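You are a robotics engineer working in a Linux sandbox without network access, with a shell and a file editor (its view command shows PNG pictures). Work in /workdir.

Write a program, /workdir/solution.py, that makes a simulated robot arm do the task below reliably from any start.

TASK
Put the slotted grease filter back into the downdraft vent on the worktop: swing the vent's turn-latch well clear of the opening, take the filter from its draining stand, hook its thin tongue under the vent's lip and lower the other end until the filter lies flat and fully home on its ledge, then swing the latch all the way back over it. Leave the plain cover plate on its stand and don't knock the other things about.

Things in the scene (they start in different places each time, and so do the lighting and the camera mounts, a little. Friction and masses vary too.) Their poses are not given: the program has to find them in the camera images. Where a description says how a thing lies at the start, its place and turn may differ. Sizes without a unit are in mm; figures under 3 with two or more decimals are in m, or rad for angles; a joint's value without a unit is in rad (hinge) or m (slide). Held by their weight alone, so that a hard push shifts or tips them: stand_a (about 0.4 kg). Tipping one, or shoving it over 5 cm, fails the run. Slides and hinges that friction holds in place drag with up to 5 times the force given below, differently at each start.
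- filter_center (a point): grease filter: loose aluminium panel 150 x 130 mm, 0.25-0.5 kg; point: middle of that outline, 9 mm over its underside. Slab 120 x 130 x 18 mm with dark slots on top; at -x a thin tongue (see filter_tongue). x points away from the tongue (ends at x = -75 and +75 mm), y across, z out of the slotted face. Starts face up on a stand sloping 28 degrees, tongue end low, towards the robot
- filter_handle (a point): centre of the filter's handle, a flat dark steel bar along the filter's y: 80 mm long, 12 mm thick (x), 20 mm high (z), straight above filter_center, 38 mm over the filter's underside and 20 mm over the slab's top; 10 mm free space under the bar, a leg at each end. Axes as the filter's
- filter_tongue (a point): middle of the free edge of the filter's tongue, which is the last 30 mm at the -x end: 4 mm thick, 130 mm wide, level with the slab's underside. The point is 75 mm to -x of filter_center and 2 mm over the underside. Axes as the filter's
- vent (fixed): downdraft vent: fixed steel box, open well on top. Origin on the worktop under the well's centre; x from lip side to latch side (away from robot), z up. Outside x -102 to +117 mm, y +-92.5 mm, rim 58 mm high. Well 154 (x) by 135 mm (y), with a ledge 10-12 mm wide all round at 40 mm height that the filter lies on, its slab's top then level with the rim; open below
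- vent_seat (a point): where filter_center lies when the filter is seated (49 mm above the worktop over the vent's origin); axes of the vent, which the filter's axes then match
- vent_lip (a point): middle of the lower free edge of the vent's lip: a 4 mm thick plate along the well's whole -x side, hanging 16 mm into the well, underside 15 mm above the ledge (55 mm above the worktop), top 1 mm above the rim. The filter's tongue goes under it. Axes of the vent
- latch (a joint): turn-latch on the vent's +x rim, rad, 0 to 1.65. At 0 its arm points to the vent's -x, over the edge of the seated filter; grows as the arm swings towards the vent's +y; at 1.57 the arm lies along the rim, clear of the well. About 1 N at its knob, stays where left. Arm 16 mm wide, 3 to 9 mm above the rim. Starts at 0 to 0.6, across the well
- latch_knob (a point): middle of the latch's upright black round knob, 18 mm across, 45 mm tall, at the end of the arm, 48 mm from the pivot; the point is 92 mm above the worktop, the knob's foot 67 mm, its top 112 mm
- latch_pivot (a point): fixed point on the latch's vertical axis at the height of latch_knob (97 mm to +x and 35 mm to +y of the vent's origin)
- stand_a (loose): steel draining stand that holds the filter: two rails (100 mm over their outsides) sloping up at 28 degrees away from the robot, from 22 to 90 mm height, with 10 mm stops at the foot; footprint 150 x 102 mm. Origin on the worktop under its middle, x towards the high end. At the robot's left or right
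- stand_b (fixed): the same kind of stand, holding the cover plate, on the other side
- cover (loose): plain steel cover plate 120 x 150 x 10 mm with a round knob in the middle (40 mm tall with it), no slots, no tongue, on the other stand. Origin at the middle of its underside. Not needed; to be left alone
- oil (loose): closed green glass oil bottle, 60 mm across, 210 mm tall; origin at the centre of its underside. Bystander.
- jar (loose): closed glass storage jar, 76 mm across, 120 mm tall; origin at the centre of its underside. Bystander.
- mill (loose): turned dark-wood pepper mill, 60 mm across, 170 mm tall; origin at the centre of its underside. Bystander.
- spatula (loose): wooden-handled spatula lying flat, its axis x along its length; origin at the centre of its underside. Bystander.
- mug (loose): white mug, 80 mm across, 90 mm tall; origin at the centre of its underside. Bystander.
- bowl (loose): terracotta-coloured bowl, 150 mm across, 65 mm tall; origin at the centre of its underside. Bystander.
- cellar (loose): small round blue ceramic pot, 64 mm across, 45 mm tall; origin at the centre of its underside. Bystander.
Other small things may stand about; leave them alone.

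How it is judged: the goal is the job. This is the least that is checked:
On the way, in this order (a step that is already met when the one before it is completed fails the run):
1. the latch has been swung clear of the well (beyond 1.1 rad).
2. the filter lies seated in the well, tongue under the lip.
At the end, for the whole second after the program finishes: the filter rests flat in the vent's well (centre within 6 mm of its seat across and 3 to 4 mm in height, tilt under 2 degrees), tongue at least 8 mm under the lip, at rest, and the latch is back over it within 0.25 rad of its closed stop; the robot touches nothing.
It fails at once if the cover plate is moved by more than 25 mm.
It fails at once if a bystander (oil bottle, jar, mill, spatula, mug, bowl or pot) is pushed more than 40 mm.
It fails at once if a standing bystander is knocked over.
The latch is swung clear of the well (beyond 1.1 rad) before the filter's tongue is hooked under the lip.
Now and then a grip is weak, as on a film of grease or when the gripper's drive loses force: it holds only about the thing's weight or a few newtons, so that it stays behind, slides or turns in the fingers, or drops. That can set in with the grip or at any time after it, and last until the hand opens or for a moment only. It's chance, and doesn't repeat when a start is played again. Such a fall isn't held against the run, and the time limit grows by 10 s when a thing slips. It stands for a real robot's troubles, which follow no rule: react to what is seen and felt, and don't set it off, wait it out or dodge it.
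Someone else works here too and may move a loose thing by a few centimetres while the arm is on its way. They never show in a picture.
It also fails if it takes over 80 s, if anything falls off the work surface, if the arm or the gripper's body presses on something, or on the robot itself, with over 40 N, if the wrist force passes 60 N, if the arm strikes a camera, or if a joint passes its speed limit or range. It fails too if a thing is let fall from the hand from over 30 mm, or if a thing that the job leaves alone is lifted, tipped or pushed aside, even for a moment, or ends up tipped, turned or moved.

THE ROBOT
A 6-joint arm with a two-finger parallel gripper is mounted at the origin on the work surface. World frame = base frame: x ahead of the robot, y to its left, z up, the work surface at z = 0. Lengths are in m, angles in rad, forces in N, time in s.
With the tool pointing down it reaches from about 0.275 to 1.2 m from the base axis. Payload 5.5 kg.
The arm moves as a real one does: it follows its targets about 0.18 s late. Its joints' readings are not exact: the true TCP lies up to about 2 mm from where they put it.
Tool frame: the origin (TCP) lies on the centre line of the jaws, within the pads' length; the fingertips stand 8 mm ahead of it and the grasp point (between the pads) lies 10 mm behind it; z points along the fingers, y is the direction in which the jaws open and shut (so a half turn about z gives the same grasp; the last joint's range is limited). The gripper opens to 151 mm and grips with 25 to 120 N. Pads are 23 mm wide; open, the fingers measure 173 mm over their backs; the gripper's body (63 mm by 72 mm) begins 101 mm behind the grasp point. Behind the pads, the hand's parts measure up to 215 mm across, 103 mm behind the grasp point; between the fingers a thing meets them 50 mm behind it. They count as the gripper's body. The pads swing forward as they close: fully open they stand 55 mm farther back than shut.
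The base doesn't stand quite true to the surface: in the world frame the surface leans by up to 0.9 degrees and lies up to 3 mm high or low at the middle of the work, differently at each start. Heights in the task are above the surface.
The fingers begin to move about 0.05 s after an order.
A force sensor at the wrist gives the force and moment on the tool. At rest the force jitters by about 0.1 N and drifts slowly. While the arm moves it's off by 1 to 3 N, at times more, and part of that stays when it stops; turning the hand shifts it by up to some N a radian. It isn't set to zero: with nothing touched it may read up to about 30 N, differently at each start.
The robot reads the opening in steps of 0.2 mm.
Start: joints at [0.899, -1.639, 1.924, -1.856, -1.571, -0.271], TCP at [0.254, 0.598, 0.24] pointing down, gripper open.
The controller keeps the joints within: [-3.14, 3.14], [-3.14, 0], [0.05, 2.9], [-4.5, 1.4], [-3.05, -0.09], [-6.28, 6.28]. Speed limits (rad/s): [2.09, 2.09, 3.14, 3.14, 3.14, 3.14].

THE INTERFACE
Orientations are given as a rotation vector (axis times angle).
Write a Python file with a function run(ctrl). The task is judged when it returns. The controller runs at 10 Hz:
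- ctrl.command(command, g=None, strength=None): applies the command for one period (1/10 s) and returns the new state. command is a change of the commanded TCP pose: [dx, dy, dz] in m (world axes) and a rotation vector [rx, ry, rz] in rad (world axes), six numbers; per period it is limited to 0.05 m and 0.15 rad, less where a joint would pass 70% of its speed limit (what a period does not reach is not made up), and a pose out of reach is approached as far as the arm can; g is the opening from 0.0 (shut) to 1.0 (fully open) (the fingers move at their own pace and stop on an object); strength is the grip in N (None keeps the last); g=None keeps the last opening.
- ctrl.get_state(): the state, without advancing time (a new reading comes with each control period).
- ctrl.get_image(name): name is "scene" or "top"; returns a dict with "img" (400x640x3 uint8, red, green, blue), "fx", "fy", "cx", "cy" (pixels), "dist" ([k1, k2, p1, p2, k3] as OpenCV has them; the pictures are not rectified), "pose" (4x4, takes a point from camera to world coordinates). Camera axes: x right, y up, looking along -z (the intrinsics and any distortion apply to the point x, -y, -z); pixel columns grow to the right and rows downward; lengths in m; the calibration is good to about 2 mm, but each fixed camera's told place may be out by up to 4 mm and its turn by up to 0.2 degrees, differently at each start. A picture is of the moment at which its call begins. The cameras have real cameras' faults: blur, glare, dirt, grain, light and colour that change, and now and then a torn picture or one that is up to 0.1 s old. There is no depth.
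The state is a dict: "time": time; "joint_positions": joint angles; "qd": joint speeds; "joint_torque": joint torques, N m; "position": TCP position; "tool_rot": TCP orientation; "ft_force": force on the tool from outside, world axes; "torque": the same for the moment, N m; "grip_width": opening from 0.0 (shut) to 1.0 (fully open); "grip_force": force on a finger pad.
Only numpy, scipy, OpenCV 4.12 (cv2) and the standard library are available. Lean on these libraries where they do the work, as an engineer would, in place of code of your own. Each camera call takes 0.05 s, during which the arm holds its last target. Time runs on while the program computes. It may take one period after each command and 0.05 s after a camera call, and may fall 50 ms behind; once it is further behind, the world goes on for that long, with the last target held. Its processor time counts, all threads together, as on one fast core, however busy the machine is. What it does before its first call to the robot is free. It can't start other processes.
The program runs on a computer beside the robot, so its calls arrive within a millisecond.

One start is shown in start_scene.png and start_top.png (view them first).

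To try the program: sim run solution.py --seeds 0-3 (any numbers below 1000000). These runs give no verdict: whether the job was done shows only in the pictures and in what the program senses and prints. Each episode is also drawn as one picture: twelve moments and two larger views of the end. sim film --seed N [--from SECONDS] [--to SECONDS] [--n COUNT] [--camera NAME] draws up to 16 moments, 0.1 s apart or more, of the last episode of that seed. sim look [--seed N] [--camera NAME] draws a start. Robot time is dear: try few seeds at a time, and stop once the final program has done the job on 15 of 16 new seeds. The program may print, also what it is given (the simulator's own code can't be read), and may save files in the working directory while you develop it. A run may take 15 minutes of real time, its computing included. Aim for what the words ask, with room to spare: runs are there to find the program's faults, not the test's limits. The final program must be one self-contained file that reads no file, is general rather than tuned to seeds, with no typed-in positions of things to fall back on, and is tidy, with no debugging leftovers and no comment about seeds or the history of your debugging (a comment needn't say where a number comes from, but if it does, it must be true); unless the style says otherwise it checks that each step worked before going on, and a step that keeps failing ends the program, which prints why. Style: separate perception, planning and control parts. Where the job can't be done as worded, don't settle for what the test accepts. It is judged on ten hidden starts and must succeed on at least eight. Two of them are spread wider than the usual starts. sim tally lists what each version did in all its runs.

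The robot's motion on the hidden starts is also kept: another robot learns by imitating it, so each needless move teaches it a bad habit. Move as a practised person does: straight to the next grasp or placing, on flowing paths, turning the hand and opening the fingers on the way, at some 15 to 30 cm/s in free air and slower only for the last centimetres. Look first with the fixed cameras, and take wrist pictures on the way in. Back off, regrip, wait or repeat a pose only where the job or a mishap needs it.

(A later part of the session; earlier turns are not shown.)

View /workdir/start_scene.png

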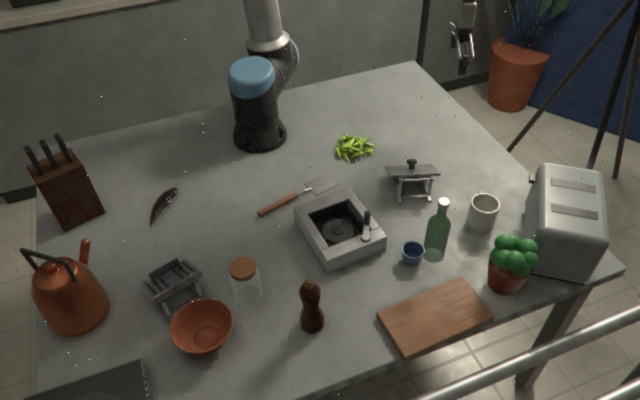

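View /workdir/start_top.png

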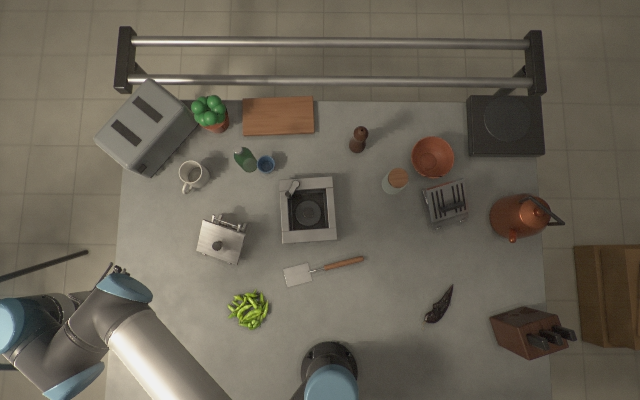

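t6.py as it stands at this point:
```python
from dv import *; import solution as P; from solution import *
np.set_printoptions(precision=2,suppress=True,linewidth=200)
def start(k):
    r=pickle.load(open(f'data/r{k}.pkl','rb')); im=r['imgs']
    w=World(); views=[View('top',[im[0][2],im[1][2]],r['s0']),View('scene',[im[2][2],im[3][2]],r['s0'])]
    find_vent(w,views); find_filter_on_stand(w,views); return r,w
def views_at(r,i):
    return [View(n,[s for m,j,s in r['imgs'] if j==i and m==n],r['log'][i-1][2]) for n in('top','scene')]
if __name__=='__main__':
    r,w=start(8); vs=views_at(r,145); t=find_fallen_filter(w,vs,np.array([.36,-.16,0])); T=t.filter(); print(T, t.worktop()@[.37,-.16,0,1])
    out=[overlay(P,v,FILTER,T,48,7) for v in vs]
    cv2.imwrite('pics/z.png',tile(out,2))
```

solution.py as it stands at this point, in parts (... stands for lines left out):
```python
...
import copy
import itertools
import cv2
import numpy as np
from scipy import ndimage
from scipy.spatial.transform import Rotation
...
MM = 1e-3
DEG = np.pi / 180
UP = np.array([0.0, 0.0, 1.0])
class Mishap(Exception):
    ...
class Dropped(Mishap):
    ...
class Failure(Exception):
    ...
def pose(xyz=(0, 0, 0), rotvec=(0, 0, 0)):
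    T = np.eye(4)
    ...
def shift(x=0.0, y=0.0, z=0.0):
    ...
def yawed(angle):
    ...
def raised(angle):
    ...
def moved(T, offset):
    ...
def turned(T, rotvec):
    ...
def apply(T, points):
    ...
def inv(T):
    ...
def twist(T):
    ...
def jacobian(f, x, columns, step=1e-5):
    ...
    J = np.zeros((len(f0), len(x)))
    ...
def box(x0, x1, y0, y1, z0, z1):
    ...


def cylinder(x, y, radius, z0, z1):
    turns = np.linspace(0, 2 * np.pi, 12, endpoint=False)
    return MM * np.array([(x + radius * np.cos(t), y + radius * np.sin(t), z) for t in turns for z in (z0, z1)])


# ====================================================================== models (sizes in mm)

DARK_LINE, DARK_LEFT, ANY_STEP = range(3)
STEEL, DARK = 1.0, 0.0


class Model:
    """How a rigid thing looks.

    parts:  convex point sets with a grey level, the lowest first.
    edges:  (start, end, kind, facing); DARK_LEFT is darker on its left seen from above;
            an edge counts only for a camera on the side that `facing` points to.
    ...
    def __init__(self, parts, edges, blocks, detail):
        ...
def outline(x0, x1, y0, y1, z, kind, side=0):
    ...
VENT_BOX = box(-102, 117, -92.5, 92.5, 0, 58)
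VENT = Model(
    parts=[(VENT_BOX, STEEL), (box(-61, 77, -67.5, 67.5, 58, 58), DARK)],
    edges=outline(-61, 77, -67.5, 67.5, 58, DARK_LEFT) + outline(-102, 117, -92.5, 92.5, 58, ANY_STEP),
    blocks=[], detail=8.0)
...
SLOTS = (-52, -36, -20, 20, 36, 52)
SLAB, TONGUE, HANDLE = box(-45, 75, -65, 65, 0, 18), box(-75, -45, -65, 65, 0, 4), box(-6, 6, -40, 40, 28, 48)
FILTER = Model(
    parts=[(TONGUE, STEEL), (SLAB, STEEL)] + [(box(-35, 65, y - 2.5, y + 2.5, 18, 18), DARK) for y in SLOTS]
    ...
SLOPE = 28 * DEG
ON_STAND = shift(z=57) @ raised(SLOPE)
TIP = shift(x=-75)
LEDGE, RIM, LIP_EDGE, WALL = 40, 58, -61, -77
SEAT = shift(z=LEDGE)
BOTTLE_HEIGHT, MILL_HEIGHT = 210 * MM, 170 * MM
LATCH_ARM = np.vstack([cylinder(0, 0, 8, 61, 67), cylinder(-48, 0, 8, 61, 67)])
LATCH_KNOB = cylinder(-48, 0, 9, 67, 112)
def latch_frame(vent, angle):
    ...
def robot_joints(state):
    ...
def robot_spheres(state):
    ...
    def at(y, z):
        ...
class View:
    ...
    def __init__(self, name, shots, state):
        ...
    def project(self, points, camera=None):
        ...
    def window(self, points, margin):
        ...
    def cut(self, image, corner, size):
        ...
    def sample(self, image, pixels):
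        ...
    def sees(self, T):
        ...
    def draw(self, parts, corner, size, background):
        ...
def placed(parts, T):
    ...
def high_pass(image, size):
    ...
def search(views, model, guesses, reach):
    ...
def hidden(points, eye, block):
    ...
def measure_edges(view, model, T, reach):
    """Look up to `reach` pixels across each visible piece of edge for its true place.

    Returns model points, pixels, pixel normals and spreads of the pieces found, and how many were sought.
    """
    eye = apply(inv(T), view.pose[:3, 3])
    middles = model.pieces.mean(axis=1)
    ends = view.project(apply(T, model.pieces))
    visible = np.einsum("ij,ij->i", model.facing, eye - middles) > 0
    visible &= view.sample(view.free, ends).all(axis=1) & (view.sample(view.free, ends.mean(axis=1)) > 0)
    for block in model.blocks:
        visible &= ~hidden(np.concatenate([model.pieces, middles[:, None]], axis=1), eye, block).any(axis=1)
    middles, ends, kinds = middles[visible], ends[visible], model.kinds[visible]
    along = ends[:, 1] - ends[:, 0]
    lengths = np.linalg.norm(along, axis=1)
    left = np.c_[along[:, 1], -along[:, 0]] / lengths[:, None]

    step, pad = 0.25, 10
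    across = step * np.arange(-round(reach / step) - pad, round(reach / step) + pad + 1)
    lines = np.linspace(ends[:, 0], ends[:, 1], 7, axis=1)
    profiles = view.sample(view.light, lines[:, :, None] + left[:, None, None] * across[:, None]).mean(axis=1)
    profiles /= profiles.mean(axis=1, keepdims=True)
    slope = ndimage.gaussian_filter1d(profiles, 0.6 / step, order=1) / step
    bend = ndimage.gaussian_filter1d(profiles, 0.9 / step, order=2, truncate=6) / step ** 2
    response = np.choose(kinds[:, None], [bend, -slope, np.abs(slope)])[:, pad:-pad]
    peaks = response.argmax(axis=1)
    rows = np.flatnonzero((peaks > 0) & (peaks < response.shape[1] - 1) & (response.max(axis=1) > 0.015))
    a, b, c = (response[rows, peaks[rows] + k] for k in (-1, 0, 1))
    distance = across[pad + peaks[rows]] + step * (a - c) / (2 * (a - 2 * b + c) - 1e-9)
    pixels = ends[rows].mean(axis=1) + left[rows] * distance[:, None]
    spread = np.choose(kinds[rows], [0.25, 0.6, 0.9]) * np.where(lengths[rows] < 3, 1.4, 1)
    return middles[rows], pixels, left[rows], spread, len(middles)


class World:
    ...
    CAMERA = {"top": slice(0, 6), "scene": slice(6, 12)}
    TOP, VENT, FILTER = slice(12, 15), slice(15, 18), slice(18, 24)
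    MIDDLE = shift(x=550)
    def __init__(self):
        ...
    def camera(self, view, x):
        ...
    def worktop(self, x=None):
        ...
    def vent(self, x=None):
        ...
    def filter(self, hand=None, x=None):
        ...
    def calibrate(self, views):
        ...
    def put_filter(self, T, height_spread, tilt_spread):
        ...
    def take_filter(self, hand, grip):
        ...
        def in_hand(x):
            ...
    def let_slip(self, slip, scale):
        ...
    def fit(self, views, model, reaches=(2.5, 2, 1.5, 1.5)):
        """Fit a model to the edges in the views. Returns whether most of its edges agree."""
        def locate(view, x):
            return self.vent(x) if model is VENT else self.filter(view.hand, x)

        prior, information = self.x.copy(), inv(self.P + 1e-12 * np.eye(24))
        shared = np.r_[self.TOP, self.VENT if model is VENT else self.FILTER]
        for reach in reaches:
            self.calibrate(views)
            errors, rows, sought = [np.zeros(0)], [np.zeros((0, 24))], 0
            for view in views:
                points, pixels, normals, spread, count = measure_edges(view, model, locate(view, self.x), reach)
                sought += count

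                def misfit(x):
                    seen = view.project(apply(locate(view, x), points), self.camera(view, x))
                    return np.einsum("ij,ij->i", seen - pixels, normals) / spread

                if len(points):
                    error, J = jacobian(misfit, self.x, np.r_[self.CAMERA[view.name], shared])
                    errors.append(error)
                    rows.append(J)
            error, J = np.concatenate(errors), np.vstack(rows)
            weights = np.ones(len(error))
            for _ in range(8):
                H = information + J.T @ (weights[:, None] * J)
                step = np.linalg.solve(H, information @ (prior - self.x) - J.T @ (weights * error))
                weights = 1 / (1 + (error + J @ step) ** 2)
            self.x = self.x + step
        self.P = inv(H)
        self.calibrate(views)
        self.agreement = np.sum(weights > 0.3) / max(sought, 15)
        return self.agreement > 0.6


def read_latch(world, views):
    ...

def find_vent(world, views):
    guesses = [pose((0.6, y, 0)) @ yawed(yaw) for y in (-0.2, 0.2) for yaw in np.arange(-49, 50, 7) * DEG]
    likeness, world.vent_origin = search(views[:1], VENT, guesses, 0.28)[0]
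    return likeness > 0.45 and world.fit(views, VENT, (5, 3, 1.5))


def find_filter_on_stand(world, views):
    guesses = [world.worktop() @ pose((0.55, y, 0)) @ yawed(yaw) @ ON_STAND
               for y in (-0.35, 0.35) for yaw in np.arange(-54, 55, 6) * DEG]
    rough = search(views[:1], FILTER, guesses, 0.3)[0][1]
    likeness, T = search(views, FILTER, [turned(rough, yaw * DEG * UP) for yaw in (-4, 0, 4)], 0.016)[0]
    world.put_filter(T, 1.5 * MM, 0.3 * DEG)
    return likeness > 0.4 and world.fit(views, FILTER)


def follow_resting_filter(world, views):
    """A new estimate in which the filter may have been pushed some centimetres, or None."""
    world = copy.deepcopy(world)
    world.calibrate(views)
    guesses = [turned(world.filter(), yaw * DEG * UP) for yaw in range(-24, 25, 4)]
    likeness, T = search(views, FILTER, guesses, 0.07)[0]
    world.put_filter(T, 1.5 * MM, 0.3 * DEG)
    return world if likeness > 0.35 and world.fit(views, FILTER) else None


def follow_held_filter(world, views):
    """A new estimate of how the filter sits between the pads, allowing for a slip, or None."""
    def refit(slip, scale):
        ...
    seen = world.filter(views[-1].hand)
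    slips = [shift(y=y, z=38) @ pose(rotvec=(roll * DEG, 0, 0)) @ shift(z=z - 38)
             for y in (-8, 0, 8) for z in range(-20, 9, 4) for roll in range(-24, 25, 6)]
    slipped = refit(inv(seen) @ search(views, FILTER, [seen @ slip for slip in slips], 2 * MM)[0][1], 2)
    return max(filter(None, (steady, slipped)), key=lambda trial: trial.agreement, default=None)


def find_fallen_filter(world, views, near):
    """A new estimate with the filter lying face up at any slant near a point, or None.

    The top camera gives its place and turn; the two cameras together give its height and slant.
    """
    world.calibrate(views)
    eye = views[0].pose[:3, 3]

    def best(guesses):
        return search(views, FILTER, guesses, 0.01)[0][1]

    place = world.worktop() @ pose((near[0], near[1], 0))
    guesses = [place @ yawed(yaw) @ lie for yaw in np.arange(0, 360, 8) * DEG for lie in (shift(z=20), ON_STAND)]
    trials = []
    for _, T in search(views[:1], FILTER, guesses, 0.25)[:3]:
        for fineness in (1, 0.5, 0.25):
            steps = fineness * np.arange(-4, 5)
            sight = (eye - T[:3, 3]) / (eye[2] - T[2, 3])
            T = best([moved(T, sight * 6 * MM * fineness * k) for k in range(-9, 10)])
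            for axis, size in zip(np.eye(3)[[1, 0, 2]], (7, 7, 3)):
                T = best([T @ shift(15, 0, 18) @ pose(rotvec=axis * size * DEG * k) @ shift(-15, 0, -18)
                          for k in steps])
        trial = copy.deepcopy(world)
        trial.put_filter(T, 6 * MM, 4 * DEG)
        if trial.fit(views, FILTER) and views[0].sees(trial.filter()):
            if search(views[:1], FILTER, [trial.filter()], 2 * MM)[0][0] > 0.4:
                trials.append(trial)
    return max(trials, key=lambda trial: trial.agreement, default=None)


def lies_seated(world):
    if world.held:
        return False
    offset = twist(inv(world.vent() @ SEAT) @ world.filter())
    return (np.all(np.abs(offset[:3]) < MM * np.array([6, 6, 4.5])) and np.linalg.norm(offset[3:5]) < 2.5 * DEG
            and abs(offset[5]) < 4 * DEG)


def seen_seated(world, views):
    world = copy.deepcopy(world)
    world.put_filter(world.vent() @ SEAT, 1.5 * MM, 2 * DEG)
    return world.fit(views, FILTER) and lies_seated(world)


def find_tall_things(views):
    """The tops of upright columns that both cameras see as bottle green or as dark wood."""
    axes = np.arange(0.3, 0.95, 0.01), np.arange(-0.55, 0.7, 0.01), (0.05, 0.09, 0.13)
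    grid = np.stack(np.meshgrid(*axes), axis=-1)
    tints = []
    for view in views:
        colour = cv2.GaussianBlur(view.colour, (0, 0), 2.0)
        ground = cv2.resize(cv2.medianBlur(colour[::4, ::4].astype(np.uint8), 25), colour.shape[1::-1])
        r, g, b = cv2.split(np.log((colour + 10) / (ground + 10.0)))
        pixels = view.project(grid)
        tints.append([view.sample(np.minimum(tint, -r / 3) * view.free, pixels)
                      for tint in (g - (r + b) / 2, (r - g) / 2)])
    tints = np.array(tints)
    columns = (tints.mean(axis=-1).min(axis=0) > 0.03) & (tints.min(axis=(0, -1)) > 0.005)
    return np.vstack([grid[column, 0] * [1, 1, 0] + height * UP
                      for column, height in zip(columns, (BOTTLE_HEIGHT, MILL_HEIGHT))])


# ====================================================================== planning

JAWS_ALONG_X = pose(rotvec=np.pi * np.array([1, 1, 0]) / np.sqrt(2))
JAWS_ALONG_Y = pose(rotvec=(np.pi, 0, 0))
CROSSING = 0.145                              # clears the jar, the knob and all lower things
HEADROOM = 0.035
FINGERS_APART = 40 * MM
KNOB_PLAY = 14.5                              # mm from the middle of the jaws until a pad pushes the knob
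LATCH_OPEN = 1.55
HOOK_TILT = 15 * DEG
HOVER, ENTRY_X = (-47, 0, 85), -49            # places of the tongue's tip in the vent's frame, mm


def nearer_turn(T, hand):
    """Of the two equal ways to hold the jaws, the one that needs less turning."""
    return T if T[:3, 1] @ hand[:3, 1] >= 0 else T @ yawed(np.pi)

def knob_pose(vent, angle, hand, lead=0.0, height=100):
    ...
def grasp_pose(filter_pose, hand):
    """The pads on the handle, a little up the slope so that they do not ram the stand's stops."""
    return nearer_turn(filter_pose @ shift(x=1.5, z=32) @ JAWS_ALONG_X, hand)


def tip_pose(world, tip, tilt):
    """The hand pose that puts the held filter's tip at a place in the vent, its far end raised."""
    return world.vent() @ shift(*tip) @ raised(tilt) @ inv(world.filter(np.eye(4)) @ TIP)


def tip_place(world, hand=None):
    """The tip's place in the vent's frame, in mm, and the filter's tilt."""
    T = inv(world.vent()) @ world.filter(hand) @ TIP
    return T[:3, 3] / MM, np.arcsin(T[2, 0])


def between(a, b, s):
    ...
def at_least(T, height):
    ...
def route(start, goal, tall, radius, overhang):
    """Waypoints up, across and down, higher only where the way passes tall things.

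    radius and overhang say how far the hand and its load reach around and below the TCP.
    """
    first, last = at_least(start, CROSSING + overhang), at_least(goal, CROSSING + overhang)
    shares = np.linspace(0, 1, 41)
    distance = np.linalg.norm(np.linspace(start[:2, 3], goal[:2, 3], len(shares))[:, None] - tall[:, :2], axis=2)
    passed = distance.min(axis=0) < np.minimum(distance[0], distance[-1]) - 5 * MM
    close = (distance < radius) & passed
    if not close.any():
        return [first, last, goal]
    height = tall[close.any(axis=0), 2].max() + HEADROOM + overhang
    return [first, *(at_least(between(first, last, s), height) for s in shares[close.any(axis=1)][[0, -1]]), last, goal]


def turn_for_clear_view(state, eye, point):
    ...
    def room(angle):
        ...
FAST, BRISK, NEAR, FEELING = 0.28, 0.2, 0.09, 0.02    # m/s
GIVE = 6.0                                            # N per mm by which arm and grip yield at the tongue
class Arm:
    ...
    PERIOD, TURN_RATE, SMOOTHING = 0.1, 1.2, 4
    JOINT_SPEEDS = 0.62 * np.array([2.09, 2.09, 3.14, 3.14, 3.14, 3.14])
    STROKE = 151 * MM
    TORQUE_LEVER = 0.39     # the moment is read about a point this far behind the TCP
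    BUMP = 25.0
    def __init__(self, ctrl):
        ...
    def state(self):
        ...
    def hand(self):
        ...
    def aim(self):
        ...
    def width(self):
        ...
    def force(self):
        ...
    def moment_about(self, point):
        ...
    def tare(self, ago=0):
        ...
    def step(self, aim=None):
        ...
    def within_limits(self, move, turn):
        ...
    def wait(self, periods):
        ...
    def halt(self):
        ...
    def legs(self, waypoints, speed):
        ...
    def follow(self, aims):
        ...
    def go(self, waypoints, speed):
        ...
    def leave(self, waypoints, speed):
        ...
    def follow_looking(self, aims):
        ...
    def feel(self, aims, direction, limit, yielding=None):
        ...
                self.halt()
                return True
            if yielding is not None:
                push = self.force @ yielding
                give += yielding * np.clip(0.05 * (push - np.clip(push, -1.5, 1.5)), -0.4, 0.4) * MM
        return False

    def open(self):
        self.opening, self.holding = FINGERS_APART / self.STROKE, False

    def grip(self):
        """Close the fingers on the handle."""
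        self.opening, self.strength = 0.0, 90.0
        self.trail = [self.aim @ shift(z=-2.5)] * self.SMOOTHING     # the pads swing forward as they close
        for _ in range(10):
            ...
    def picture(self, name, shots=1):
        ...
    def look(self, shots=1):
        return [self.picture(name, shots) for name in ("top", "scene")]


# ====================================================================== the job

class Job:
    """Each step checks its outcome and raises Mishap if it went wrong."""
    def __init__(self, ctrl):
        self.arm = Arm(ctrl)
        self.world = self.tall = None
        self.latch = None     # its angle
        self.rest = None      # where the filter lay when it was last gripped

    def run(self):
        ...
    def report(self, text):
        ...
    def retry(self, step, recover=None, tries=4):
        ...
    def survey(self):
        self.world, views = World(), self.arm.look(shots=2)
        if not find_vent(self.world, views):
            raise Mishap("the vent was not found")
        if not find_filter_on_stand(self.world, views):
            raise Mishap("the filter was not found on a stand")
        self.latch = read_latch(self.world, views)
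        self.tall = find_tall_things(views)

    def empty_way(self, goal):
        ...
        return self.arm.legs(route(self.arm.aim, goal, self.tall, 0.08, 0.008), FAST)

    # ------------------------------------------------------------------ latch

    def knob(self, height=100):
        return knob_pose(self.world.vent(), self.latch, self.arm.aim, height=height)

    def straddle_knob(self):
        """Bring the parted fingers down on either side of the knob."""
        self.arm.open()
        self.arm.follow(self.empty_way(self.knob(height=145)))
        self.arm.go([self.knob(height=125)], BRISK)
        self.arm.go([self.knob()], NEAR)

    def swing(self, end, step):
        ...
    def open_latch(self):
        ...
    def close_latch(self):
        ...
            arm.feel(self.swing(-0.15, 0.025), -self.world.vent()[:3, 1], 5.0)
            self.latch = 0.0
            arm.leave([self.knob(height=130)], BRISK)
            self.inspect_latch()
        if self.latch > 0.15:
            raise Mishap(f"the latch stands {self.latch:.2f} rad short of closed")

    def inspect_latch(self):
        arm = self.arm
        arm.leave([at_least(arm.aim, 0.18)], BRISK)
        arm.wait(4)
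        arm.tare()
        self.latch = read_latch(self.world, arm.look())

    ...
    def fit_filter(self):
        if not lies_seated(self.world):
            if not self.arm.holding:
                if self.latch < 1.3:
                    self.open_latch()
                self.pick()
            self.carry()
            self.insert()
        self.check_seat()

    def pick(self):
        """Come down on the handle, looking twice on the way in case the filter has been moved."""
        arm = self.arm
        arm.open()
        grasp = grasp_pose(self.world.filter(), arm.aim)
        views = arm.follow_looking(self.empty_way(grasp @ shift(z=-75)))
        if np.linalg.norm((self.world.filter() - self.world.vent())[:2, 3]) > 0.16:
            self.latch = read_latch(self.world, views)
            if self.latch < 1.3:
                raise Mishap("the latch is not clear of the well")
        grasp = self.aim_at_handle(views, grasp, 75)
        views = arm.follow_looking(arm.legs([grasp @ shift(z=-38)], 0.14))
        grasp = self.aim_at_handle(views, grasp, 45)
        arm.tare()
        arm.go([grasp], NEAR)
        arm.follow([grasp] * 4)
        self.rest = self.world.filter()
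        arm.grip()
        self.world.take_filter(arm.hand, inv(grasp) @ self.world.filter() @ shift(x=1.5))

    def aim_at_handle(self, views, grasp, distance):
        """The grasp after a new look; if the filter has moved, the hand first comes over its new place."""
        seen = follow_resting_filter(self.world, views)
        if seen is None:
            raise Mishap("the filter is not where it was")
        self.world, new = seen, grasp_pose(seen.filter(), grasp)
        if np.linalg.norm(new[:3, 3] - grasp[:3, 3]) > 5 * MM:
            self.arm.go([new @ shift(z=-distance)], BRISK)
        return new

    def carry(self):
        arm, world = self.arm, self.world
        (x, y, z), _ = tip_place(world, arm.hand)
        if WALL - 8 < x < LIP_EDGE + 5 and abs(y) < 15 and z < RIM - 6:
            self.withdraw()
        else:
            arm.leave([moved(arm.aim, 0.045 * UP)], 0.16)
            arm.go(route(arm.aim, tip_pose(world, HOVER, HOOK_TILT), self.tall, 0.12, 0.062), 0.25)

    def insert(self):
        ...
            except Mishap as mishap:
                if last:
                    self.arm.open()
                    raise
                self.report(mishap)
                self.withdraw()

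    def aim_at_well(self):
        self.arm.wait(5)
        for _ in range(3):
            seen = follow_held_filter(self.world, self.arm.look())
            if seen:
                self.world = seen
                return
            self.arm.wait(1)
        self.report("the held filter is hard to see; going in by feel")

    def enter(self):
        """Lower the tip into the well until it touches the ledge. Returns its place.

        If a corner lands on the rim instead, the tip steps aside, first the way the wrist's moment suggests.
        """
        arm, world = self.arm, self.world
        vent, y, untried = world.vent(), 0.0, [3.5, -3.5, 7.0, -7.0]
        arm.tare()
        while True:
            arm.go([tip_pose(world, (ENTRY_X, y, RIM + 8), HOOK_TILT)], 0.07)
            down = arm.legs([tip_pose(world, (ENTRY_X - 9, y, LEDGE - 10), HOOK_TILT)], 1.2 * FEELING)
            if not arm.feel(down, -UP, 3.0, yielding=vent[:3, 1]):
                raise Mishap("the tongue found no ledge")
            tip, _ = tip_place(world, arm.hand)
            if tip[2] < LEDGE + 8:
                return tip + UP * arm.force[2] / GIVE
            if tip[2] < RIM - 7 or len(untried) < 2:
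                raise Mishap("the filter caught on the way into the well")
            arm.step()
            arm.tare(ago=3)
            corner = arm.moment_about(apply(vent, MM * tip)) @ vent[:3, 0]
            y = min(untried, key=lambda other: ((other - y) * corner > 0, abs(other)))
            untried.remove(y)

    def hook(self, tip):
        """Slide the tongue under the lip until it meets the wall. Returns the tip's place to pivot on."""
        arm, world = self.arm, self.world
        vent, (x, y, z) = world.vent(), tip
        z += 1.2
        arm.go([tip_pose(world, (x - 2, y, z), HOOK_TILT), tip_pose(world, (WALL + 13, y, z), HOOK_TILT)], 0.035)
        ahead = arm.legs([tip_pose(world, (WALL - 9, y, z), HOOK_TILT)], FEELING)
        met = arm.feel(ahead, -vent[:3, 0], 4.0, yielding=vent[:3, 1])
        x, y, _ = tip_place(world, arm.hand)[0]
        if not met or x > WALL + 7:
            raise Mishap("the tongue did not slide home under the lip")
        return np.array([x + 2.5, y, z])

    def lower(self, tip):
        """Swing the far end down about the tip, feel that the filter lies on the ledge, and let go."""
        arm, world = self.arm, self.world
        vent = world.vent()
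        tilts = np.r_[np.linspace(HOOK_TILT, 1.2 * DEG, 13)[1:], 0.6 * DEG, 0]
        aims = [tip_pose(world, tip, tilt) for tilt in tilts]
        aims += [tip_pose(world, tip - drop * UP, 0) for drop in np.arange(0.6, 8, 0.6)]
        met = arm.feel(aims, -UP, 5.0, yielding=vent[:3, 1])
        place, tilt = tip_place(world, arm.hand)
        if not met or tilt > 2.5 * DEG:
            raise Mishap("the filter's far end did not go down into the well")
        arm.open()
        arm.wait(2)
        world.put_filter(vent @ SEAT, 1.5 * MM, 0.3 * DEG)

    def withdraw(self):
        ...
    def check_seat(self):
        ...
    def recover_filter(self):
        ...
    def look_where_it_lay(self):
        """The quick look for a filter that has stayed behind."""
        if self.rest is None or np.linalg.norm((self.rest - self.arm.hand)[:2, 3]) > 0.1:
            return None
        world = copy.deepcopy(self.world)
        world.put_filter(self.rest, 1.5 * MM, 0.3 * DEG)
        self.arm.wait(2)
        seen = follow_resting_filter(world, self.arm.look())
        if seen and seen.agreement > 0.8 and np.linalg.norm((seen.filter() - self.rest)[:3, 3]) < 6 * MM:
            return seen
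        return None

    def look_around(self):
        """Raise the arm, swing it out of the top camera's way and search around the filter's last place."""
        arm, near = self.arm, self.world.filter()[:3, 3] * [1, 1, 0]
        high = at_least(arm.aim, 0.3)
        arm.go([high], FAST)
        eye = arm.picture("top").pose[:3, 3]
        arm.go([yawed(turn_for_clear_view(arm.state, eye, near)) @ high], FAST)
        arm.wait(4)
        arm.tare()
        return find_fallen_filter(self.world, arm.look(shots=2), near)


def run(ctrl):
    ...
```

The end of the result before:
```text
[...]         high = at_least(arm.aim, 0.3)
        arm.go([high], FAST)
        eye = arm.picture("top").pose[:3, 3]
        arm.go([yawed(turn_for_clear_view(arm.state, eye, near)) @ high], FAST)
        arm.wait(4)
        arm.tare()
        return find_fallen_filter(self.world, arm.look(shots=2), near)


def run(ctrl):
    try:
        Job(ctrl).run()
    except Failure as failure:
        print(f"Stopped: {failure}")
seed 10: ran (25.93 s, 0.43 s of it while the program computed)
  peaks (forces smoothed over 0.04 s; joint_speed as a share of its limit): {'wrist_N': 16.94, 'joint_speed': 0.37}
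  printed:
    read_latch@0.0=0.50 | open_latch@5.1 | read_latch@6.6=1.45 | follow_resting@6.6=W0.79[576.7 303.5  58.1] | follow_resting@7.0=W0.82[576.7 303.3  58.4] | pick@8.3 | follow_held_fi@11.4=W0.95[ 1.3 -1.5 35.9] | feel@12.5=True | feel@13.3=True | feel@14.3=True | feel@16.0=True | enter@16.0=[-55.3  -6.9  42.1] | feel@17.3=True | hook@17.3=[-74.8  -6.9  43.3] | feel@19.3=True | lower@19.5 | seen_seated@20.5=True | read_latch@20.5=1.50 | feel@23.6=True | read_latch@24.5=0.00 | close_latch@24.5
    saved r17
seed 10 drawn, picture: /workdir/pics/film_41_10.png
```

```bash
cd /workdir; cat > t8.py <<'E'
from t6 import *
r,w=start(3); n,i,s=r['imgs'][-1]; v=View(n,[s],r['log'][i-1][2]); w.calibrate([v])
Y,Z=np.meshgrid(np.arange(-100,100,.4),np.arange(-220,30,.4))
px=v.project(apply(v.hand,MM*np.stack([0*Y,Y,Z],-1).reshape(-1,3)).reshape(*Y.shape,3)).astype(np.float32)
a=cv2.remap(v.colour,px[...,0],px[...,1],cv2.INTER_CUBIC); a=np.ascontiguousarray(np.clip(a*1.5,0,255).astype(np.uint8)[...,::-1])
for y in range(-80,81,20): a[::5,int((y+100)/.4)]=(0,0,255)
for z in range(-200,1,20): a[int((z+220)/.4),::5]=(0,0,255)
first=r['imgs'][2][2]['img'].astype(float); last=s['img'].astype(float)
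d=np.clip(128+2*(last/last.mean()-first/first.mean())*100,0,255).astype(np.uint8)
d=cv2.resize(d,None,fx=625/400,fy=625/400)
cv2.imwrite('pics/z.png',np.hstack([a,d]))
E
python3 t8.py; sim film --seed 0 --from 4.8 --to 6.3 --n 6 --camera scene
```

View /workdir/pics/z.png

```text
picture: /workdir/pics/part_0_0.png
```

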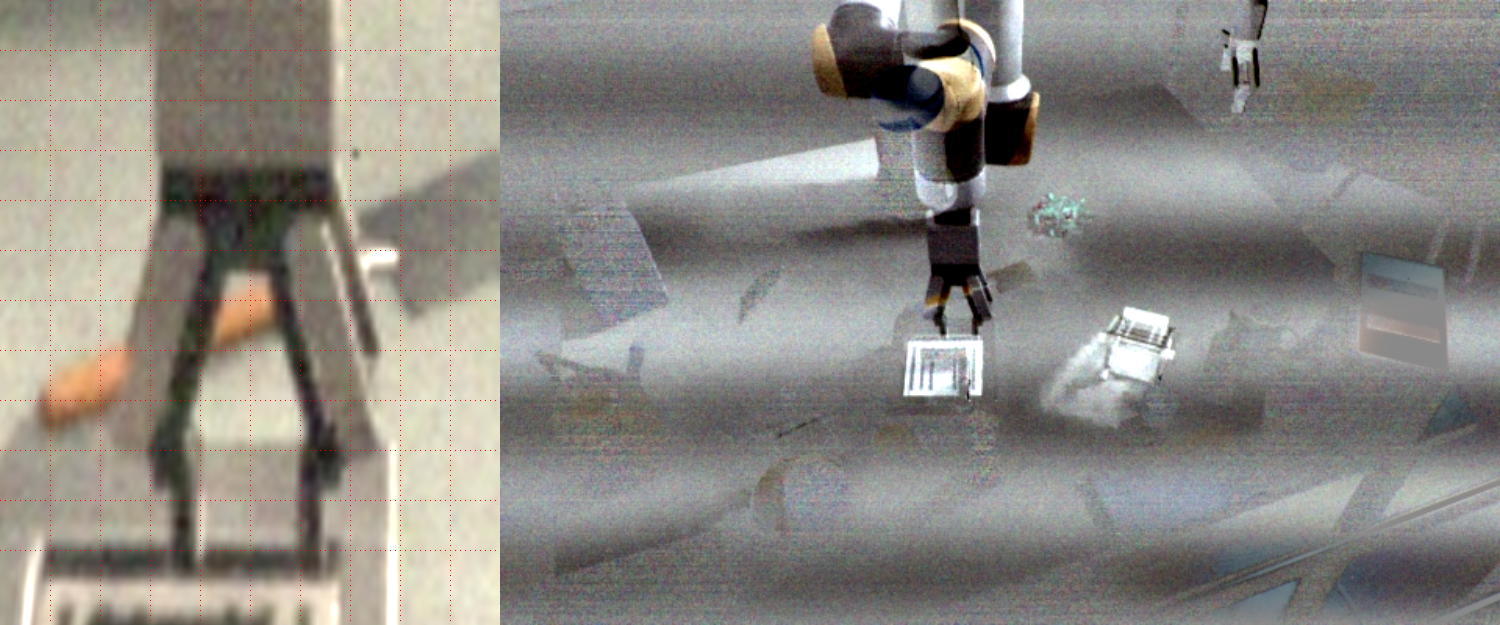

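```bash
cd /workdir; python3 - <<'E'
s=open('p2.py').read()
def rep(a,b):
    global s
    assert s.count(a)==1,(s.count(a),a); s=s.replace(a,b)
rep('''FINGERS_APART = 40 * MM
KNOB_PLAY = 14.5                              # mm from the middle of the jaws until a pad pushes the knob
LATCH_OPEN = 1.55
''','''FINGERS_APART = 40 * MM
ROUND_KNOB, KNOB_PLAY = 21 * MM, 5.0          # a loose hold on the knob, and the play it leaves, mm
LATCH_OPEN, LATCH_CLEAR, LATCH_SHUT = 1.55, 1.3, 0.15
''')
rep('''    def open(self):
        self.opening, self.holding = FINGERS_APART / self.STROKE, False
''','''    def open(self, width=FINGERS_APART):
        self.opening, self.holding = width / self.STROKE, False
''')
a=s.index("    def straddle_knob"); b=s.index("    def inspect_latch")
s=s[:a]+'''    def arc(self, end, step):
        """Aims that push the knob along its arc, the hand turning with the latch."""
        aims = [self.arm.aim]
        for angle in np.linspace(self.latch, end, 2 + int(abs(end - self.latch) / step)):
            aims.append(knob_pose(self.world.vent(), angle, aims[-1], np.copysign(KNOB_PLAY, end - self.latch)))
        return aims[1:]

    def swing_latch(self, end):
        """Come down on either side of the knob and swing it; a loose hold cannot bind on the pivot."""
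        arm = self.arm
        arm.open()
        arm.follow(self.empty_way(self.knob(height=145)))
        arm.go([self.knob(height=125)], BRISK)
        arm.go([self.knob()], NEAR)
        aims = self.arc(end, 0.11)
        arm.follow(aims[:2])
        arm.open(ROUND_KNOB)
        arm.follow(aims[2:])
        self.latch = end

    def open_latch(self):
        """The result is checked in the pictures taken on the way to the filter."""
        self.swing_latch(LATCH_OPEN)
        self.arm.wait(3)
        self.arm.leave([self.knob(height=135)], BRISK)

    def close_latch(self):
        arm = self.arm
        if self.latch > LATCH_SHUT:
            self.swing_latch(LATCH_SHUT)
            arm.tare()
            arm.feel(self.arc(-0.15, 0.025), -self.world.vent()[:3, 1], 5.0)
            self.latch = 0.0
            arm.leave([self.knob(height=130)], BRISK)
            self.inspect_latch()
        if self.latch > LATCH_SHUT:
            raise Mishap(f"the latch stands {self.latch:.2f} rad short of closed")

    def check_latch_clear(self, views):
        self.latch = read_latch(self.world, views)
        if self.latch < LATCH_CLEAR:
            self.latch = read_latch(self.world, self.arm.look_again())
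        if self.latch < LATCH_CLEAR:
            raise Mishap("the latch is not clear of the well")

'''+s[b:]
rep('''            self.latch = read_latch(self.world, views)
            if self.latch < 1.3:
                raise Mishap("the latch is not clear of the well")
''','''            self.check_latch_clear(views)
''')
rep("if self.latch < 1.3:","if self.latch < LATCH_CLEAR:")
rep('''        return [self.picture(name, shots) for name in ("top", "scene")]
''','''        return [self.picture(name, shots) for name in ("top", "scene")]

    def look_again(self):
        """A better look, from rest, when the pictures from the way were doubtful."""
        self.wait(self.SMOOTHING)
        return self.look(shots=2)
''')
rep("        seen = follow_resting_filter(self.world, views)\n","        seen = follow_resting_filter(self.world, views) or follow_resting_filter(self.world, self.arm.look_again())\n")
rep('''        grasp = grasp_pose(self.world.filter(), arm.aim)
''','''        self.rest = self.world.filter()
        grasp = grasp_pose(self.rest, arm.aim)
''')
rep('''        self.rest = self.world.filter()
        arm.grip()
        self.world.take_filter(arm.hand, inv(grasp) @ self.world.filter() @ shift(x=1.5))
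''','''        arm.grip()
        self.world.take_filter(arm.hand, inv(grasp) @ self.rest @ shift(x=GRASP_BIAS))
''')
rep("        self.world, new = seen, grasp_pose(seen.filter(), grasp)\n","        self.world, self.rest = seen, seen.filter()\n        new = grasp_pose(self.rest, grasp)\n")
rep("shift(x=1.5, z=32)","shift(x=GRASP_BIAS, z=32)")
rep('''    """The pads on the handle, a little up the slope so that they do not ram the stand's stops."""\n''','')
rep("HOOK_TILT = 15 * DEG\n","GRASP_BIAS = 1.5                              # mm up the slope, so the pads do not ram the stand's stops\nHOOK_TILT = 15 * DEG\n")
rep("# where the filter lay when it was last gripped","# where the filter was last seen lying")
rep("self.rest is None or np.linalg.norm((self.rest - self.arm.hand)[:2, 3]) > 0.1:","self.rest is None or np.linalg.norm((self.rest - self.arm.hand)[:2, 3]) > 0.12:")
rep("place, tilt = tip_place","_, tilt = tip_place")
rep("def tip_place(world, hand=None)","def tip_place(world, hand)")
rep("len(untried) < 2","not untried")
rep('''    return [first, *(at_least(between(first, last, s), height) for s in shares[close.any(axis=1)][[0, -1]]), last, goal]
''','''    over = [at_least(between(first, last, share), height) for share in shares[close.any(axis=1)][[0, -1]]]
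    return [first, *over, last, goal]
''')
rep('''        return np.array([x + 2.5, y, z])''','''        return np.array([x + 2.5, y, z])     # just off the wall, once the arm has sprung back''')
rep('''    def carry(self):
''','''    def carry(self):
        """Bring the filter over the well; one that lay hooked under the lip is drawn out first."""
''')
rep('''    def aim_at_well(self):
''','''    def aim_at_well(self):
        """See how the filter sits in the hand, while the arm settles over the well."""
''')
open('p2.py','w').write(s)
s=open('p1.py').read()
rep("self.agreement > 0.6","self.agreement > 0.55")
rep("# ====================================================================== models (sizes in mm)","# ====================================================================== models (dimensions typed in mm)")
open('p1.py','w').write(s)
E
cat p1.py p2.py > solution.py; python3 -m pyflakes solution.py 2>/dev/null; awk 'length>120' solution.py
cat > t9.py <<'E'
from t6 import *
# the seat check must reject an empty well, a filter on the rim and a hooked but raised filter
for k,name in ((9,'on rim'),(11,'raised'),(12,'raised'),(10,'seated')):
    r,w=start(k); i=[i for n,i in r['marks'] if n=='find_fallen_filter'][-1]; vs=views_at(r,i); print(k,name,seen_seated(w,vs),seen_seated(w,vs[1:]))
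for k in range(3,8):
    r,w=start(k); im=r['imgs']; vs=[View('top',[im[0][2]],r['s0']),View('scene',[im[2][2]],r['s0'])]; print('empty',seen_seated(w,vs),seen_seated(w,vs[1:]))
# survey under degraded pictures
rng=np.random.default_rng(0)
for k in range(12):
    d=load(k); res=[]
    for gain,sig,bl in ((1,0,0),(.5,8,0),(1,4,1.2),(1.6,6,0)):
        def deg(s):
            a=s['img'].astype(np.float32); a=cv2.GaussianBlur(a,(0,0),bl) if bl else a
            return dict(s,img=np.clip(a*gain+rng.normal(0,sig,a.shape),0,255).astype(np.uint8))
        vs=[View(n,[deg(s) for s in d[n][:2]],d['state']) for n in('top','scene')]; w=World()
        a=find_vent(w,vs); av=w.agreement; b=find_filter_on_stand(w,vs); t=find_tall_things(vs)
        p=np.r_[w.vent()[:2,3],w.filter()[:2,3]]; p0=p if not res else p0
        res.append('%d%d %.2f %.2f d%.1f L%.2f b%d m%d'%(a,b,av,w.agreement,1e3*abs(p-p0).max(),read_latch(w,vs),((t[:,2]>.2)&(t[:,0]<.81)&(t[:,1]>.1)).sum(),((t[:,2]<.2)&(abs(t[:,1])<.22)).sum()))
    print(k,' | '.join(res))
E
python3 t9.py
```

```text
9 on rim False False
11 raised False True
12 raised False False
10 seated True True
empty False False
empty False False
empty False False
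empty False False
empty False False
0 11 0.88 0.85 d0.0 L0.10 b29 m22 | 11 0.90 0.82 d0.3 L0.10 b27 m20 | 11 0.80 0.72 d0.3 L0.10 b29 m23 | 10 0.88 0.88 d449.4 L0.10 b32 m24
1 11 0.98 0.81 d0.0 L0.50 b23 m21 | 11 0.97 0.79 d0.3 L0.50 b23 m13 | 11 0.94 0.74 d0.7 L0.50 b23 m21 | 11 0.95 0.85 d0.5 L0.50 b25 m21
2 11 0.98 0.95 d0.0 L0.35 b11 m25 | 11 0.97 0.93 d0.6 L0.35 b11 m24 | 11 0.92 0.88 d1.2 L0.35 b16 m27 | 11 0.98 0.94 d0.1 L0.35 b13 m25
3 11 0.93 0.86 d0.0 L0.55 b22 m31 | 11 0.94 0.84 d0.8 L0.55 b21 m29 | 11 0.88 0.73 d0.7 L0.55 b25 m31 | 11 0.93 0.86 d0.1 L0.55 b24 m31
4 11 0.94 0.88 d0.0 L0.55 b30 m19 | 11 0.97 0.88 d0.2 L0.55 b29 m15 | 11 0.85 0.68 d1.4 L0.55 b30 m17 | 11 0.97 0.88 d0.2 L0.55 b31 m20
5 11 0.97 0.96 d0.0 L0.20 b18 m24 | 11 0.97 0.90 d0.4 L0.20 b13 m21 | 11 0.93 0.88 d0.5 L0.20 b18 m25 | 11 0.93 0.97 d0.1 L0.20 b17 m25
6 11 0.96 0.94 d0.0 L0.50 b25 m24 | 11 0.96 0.94 d0.2 L0.50 b23 m21 | 11 0.92 0.78 d0.8 L0.50 b24 m24 | 11 0.91 0.93 d0.5 L0.50 b26 m25
7 11 0.97 0.86 d0.0 L0.10 b34 m23 | 11 0.99 0.86 d0.5 L0.10 b32 m20 | 11 0.90 0.77 d0.4 L0.10 b34 m22 | 11 0.96 0.89 d0.1 L0.10 b34 m22
8 11 0.96 0.91 d0.0 L0.00 b30 m22 | 11 0.97 0.91 d0.1 L0.00 b28 m22 | 11 0.90 0.75 d0.4 L0.05 b30 m25 | 11 0.95 0.88 d0.3 L0.00 b30 m29
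9 11 0.97 0.89 d0.0 L0.45 b22 m22 | 11 0.96 0.89 d0.5 L0.45 b15 m22 | 11 0.93 0.78 d0.9 L0.50 b20 m24 | 11 0.83 0.91 d0.4 L0.45 b18 m22
10 11 0.96 0.85 d0.0 L0.50 b26 m31 | 11 0.97 0.84 d0.4 L0.50 b22 m27 | 11 0.89 0.72 d0.6 L0.50 b30 m29 | 11 0.96 0.84 d0.1 L0.50 b25 m31
11 11 0.97 0.87 d0.0 L0.15 b24 m23 | 11 0.97 0.82 d0.2 L0.15 b29 m22 | 11 0.93 0.74 d1.0 L0.15 b24 m24 | 11 0.87 0.55 d1.2 L0.15 b27 m15
```

```bash
cd /workdir; python3 - <<'E'
s=open('p2.py').read()
def rep(a,b):
    global s
    assert s.count(a)==1,(s.count(a),a); s=s.replace(a,b)
a=s.index("def find_filter_on_stand"); b=s.index("def follow_resting_filter")
s=s[:a]+'''def find_filter_on_stand(world, views):
    """Search both sides with the top camera; if glare blinds it, search tile by tile with both."""
    sides = [(0.55, -0.35), (0.55, 0.35)]
    tiles = list(itertools.product((0.44, 0.66), (-0.44, -0.22, 0.22, 0.44)))
    for cameras, middles, reach in ((views[:1], sides, 0.3), (views, tiles, 0.12)):
        guesses = [world.worktop() @ pose((x, y, 0)) @ yawed(yaw) @ ON_STAND
                   for x, y in middles for yaw in np.arange(-54, 55, 6) * DEG]
        rough = search(cameras, FILTER, guesses, reach)[0][1]
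        likeness, T = search(views, FILTER, [turned(rough, yaw * DEG * UP) for yaw in range(-8, 9, 4)], 0.016)[0]
        if likeness > 0.45:
            world.put_filter(T, 1.5 * MM, 0.3 * DEG)
            return world.fit(views, FILTER)
    return False


'''+s[b:]
a=s.index("def seen_seated"); b=s.index("def find_tall_things")
s=s[:a]+'''def seen_seated(world, views):
    """Whether the pictures show the filter seated, rather than with an end up on the rim or the lip."""
    seat = world.vent() @ SEAT
    trials = []
    for T in (seat, seat @ shift(6) @ TIP @ raised(7 * DEG) @ inv(TIP), seat @ inv(TIP) @ raised(-7 * DEG) @ TIP):
        trial = copy.deepcopy(world)
        trial.put_filter(T, 1.5 * MM, 1.5 * DEG)
        if trial.fit(views, FILTER):
            trials.append(trial)
    return bool(trials) and lies_seated(max(trials, key=lambda trial: trial.agreement))


'''+s[b:]
open('p2.py','w').write(s)
s=open('p1.py').read()
rep('''    for block in model.blocks:
''','''    visible &= view.sample(view.colour[..., 1], ends.mean(axis=1)) < GLARE
    for block in model.blocks:
''')
rep("STEEL, DARK = 1.0, 0.0\n","STEEL, DARK = 1.0, 0.0\nGLARE = 250     # pixels this bright show no detail\n")
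open('p1.py','w').write(s)
E
cat p1.py p2.py > solution.py; cat >> t9.py <<'E'
for k in (3,4,5,6,7,8,9,10,11,12,14,15,16,17):
    r,w=start(k); i=[i for n,i in r['marks'] if n=='seen_seated'][0]; im=[x for x in r['imgs'] if i-1<=x[1]<=i]
    vs=[View(n,[s],r['log'][j-1][2]) for n,j,s in im]; t=copy.deepcopy(w); t.put_filter(w.vent()@SEAT,.0015,.026); t.fit(vs,FILTER)
    print(k,seen_seated(w,vs),'%.2f'%t.agreement,twist(inv(t.vent()@SEAT)@t.filter())*[1e3,1e3,1e3,57,57,57])
E
python3 t9.py
```

```text
9 on rim False False
11 raised False False
12 raised False False
10 seated True True
empty False False
empty False False
empty False False
empty False False
empty False False
0 11 0.88 0.85 d0.0 L0.10 b29 m22 | 11 0.90 0.82 d0.3 L0.10 b27 m20 | 11 0.80 0.72 d0.3 L0.10 b29 m23 | 11 0.91 0.88 d3.3 L0.10 b31 m22
1 11 0.98 0.81 d0.0 L0.50 b23 m21 | 11 0.97 0.79 d0.3 L0.50 b23 m13 | 11 0.94 0.74 d0.7 L0.50 b23 m21 | 11 0.98 0.84 d0.5 L0.50 b25 m21
2 11 0.98 0.95 d0.0 L0.35 b11 m25 | 11 0.97 0.93 d0.6 L0.35 b11 m24 | 11 0.92 0.88 d1.2 L0.35 b16 m27 | 11 0.98 0.94 d0.1 L0.35 b13 m25
3 11 0.93 0.86 d0.0 L0.55 b22 m31 | 11 0.94 0.84 d0.8 L0.55 b21 m29 | 11 0.88 0.73 d0.7 L0.55 b25 m31 | 11 0.92 0.86 d0.2 L0.55 b25 m31
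4 11 0.94 0.88 d0.0 L0.55 b30 m19 | 11 0.97 0.88 d0.2 L0.55 b29 m15 | 11 0.85 0.68 d1.4 L0.55 b30 m17 | 11 0.97 0.88 d0.2 L0.55 b31 m20
5 11 0.97 0.96 d0.0 L0.20 b18 m24 | 11 0.97 0.90 d0.4 L0.20 b13 m21 | 11 0.93 0.88 d0.5 L0.20 b18 m25 | 11 0.99 0.97 d0.1 L0.20 b17 m25
6 11 0.96 0.94 d0.0 L0.50 b25 m24 | 11 0.96 0.94 d0.2 L0.50 b23 m21 | 11 0.92 0.78 d0.8 L0.50 b24 m24 | 11 0.95 0.93 d0.3 L0.50 b26 m25
7 11 0.97 0.86 d0.0 L0.10 b34 m23 | 11 0.99 0.86 d0.5 L0.10 b32 m20 | 11 0.90 0.77 d0.4 L0.10 b34 m22 | 11 0.96 0.89 d0.1 L0.10 b34 m22
8 11 0.96 0.91 d0.0 L0.00 b30 m22 | 11 0.97 0.91 d0.1 L0.00 b28 m22 | 11 0.90 0.75 d0.4 L0.05 b30 m25 | 11 0.96 0.92 d0.0 L0.05 b30 m28
9 11 0.97 0.89 d0.0 L0.45 b22 m22 | 11 0.96 0.89 d0.5 L0.45 b15 m22 | 11 0.93 0.78 d0.9 L0.50 b20 m24 | 11 0.97 0.92 d0.8 L0.50 b18 m22
10 11 0.96 0.85 d0.0 L0.50 b26 m31 | 11 0.97 0.84 d0.4 L0.50 b22 m27 | 11 0.89 0.72 d0.6 L0.50 b30 m29 | 11 0.96 0.84 d0.1 L0.50 b25 m31
11 11 0.97 0.87 d0.0 L0.15 b24 m23 | 11 0.97 0.82 d0.2 L0.15 b29 m22 | 11 0.93 0.74 d1.0 L0.15 b24 m24 | 11 0.97 0.87 d1.5 L0.15 b27 m15
3 True 0.87 [ 0.74 -0.41  0.17 -0.43 -0.13  0.22]
4 True 0.87 [-0.1   0.5  -0.08  0.24 -0.24 -0.32]
5 True 0.93 [ 0.71 -0.51 -0.09  0.24 -0.61 -0.29]
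6 True 0.91 [ 1.05  0.61  0.02 -0.15 -0.49 -0.53]
7 True 0.86 [-0.05  1.   -0.06 -0.16 -0.43 -0.53]
8 True 0.90 [-0.62  0.27 -0.06  0.22 -0.3  -0.21]
9 True 0.91 [ 1.45  0.46  0.15  0.38 -0.63 -0.44]
10 True 0.83 [-1.49 -1.62  0.19 -0.03 -0.5   0.2 ]
11 True 0.85 [ 0.85  0.38  0.22  0.02  0.06 -0.07]
12 True 0.92 [-0.45  0.33  0.18 -0.29 -0.23 -0.44]
14 True 0.84 [-0.66  0.37 -0.14 -0.05 -0.14 -0.38]
15 True 0.85 [ 0.59  0.43  0.24 -0.08  0.04 -0.15]
16 True 0.90 [ 0.68  1.3   0.11  0.06 -0.27 -0.46]
17 True 0.85 [-0.21 -0.66  0.17 -0.1  -0.02 -0.12]
```

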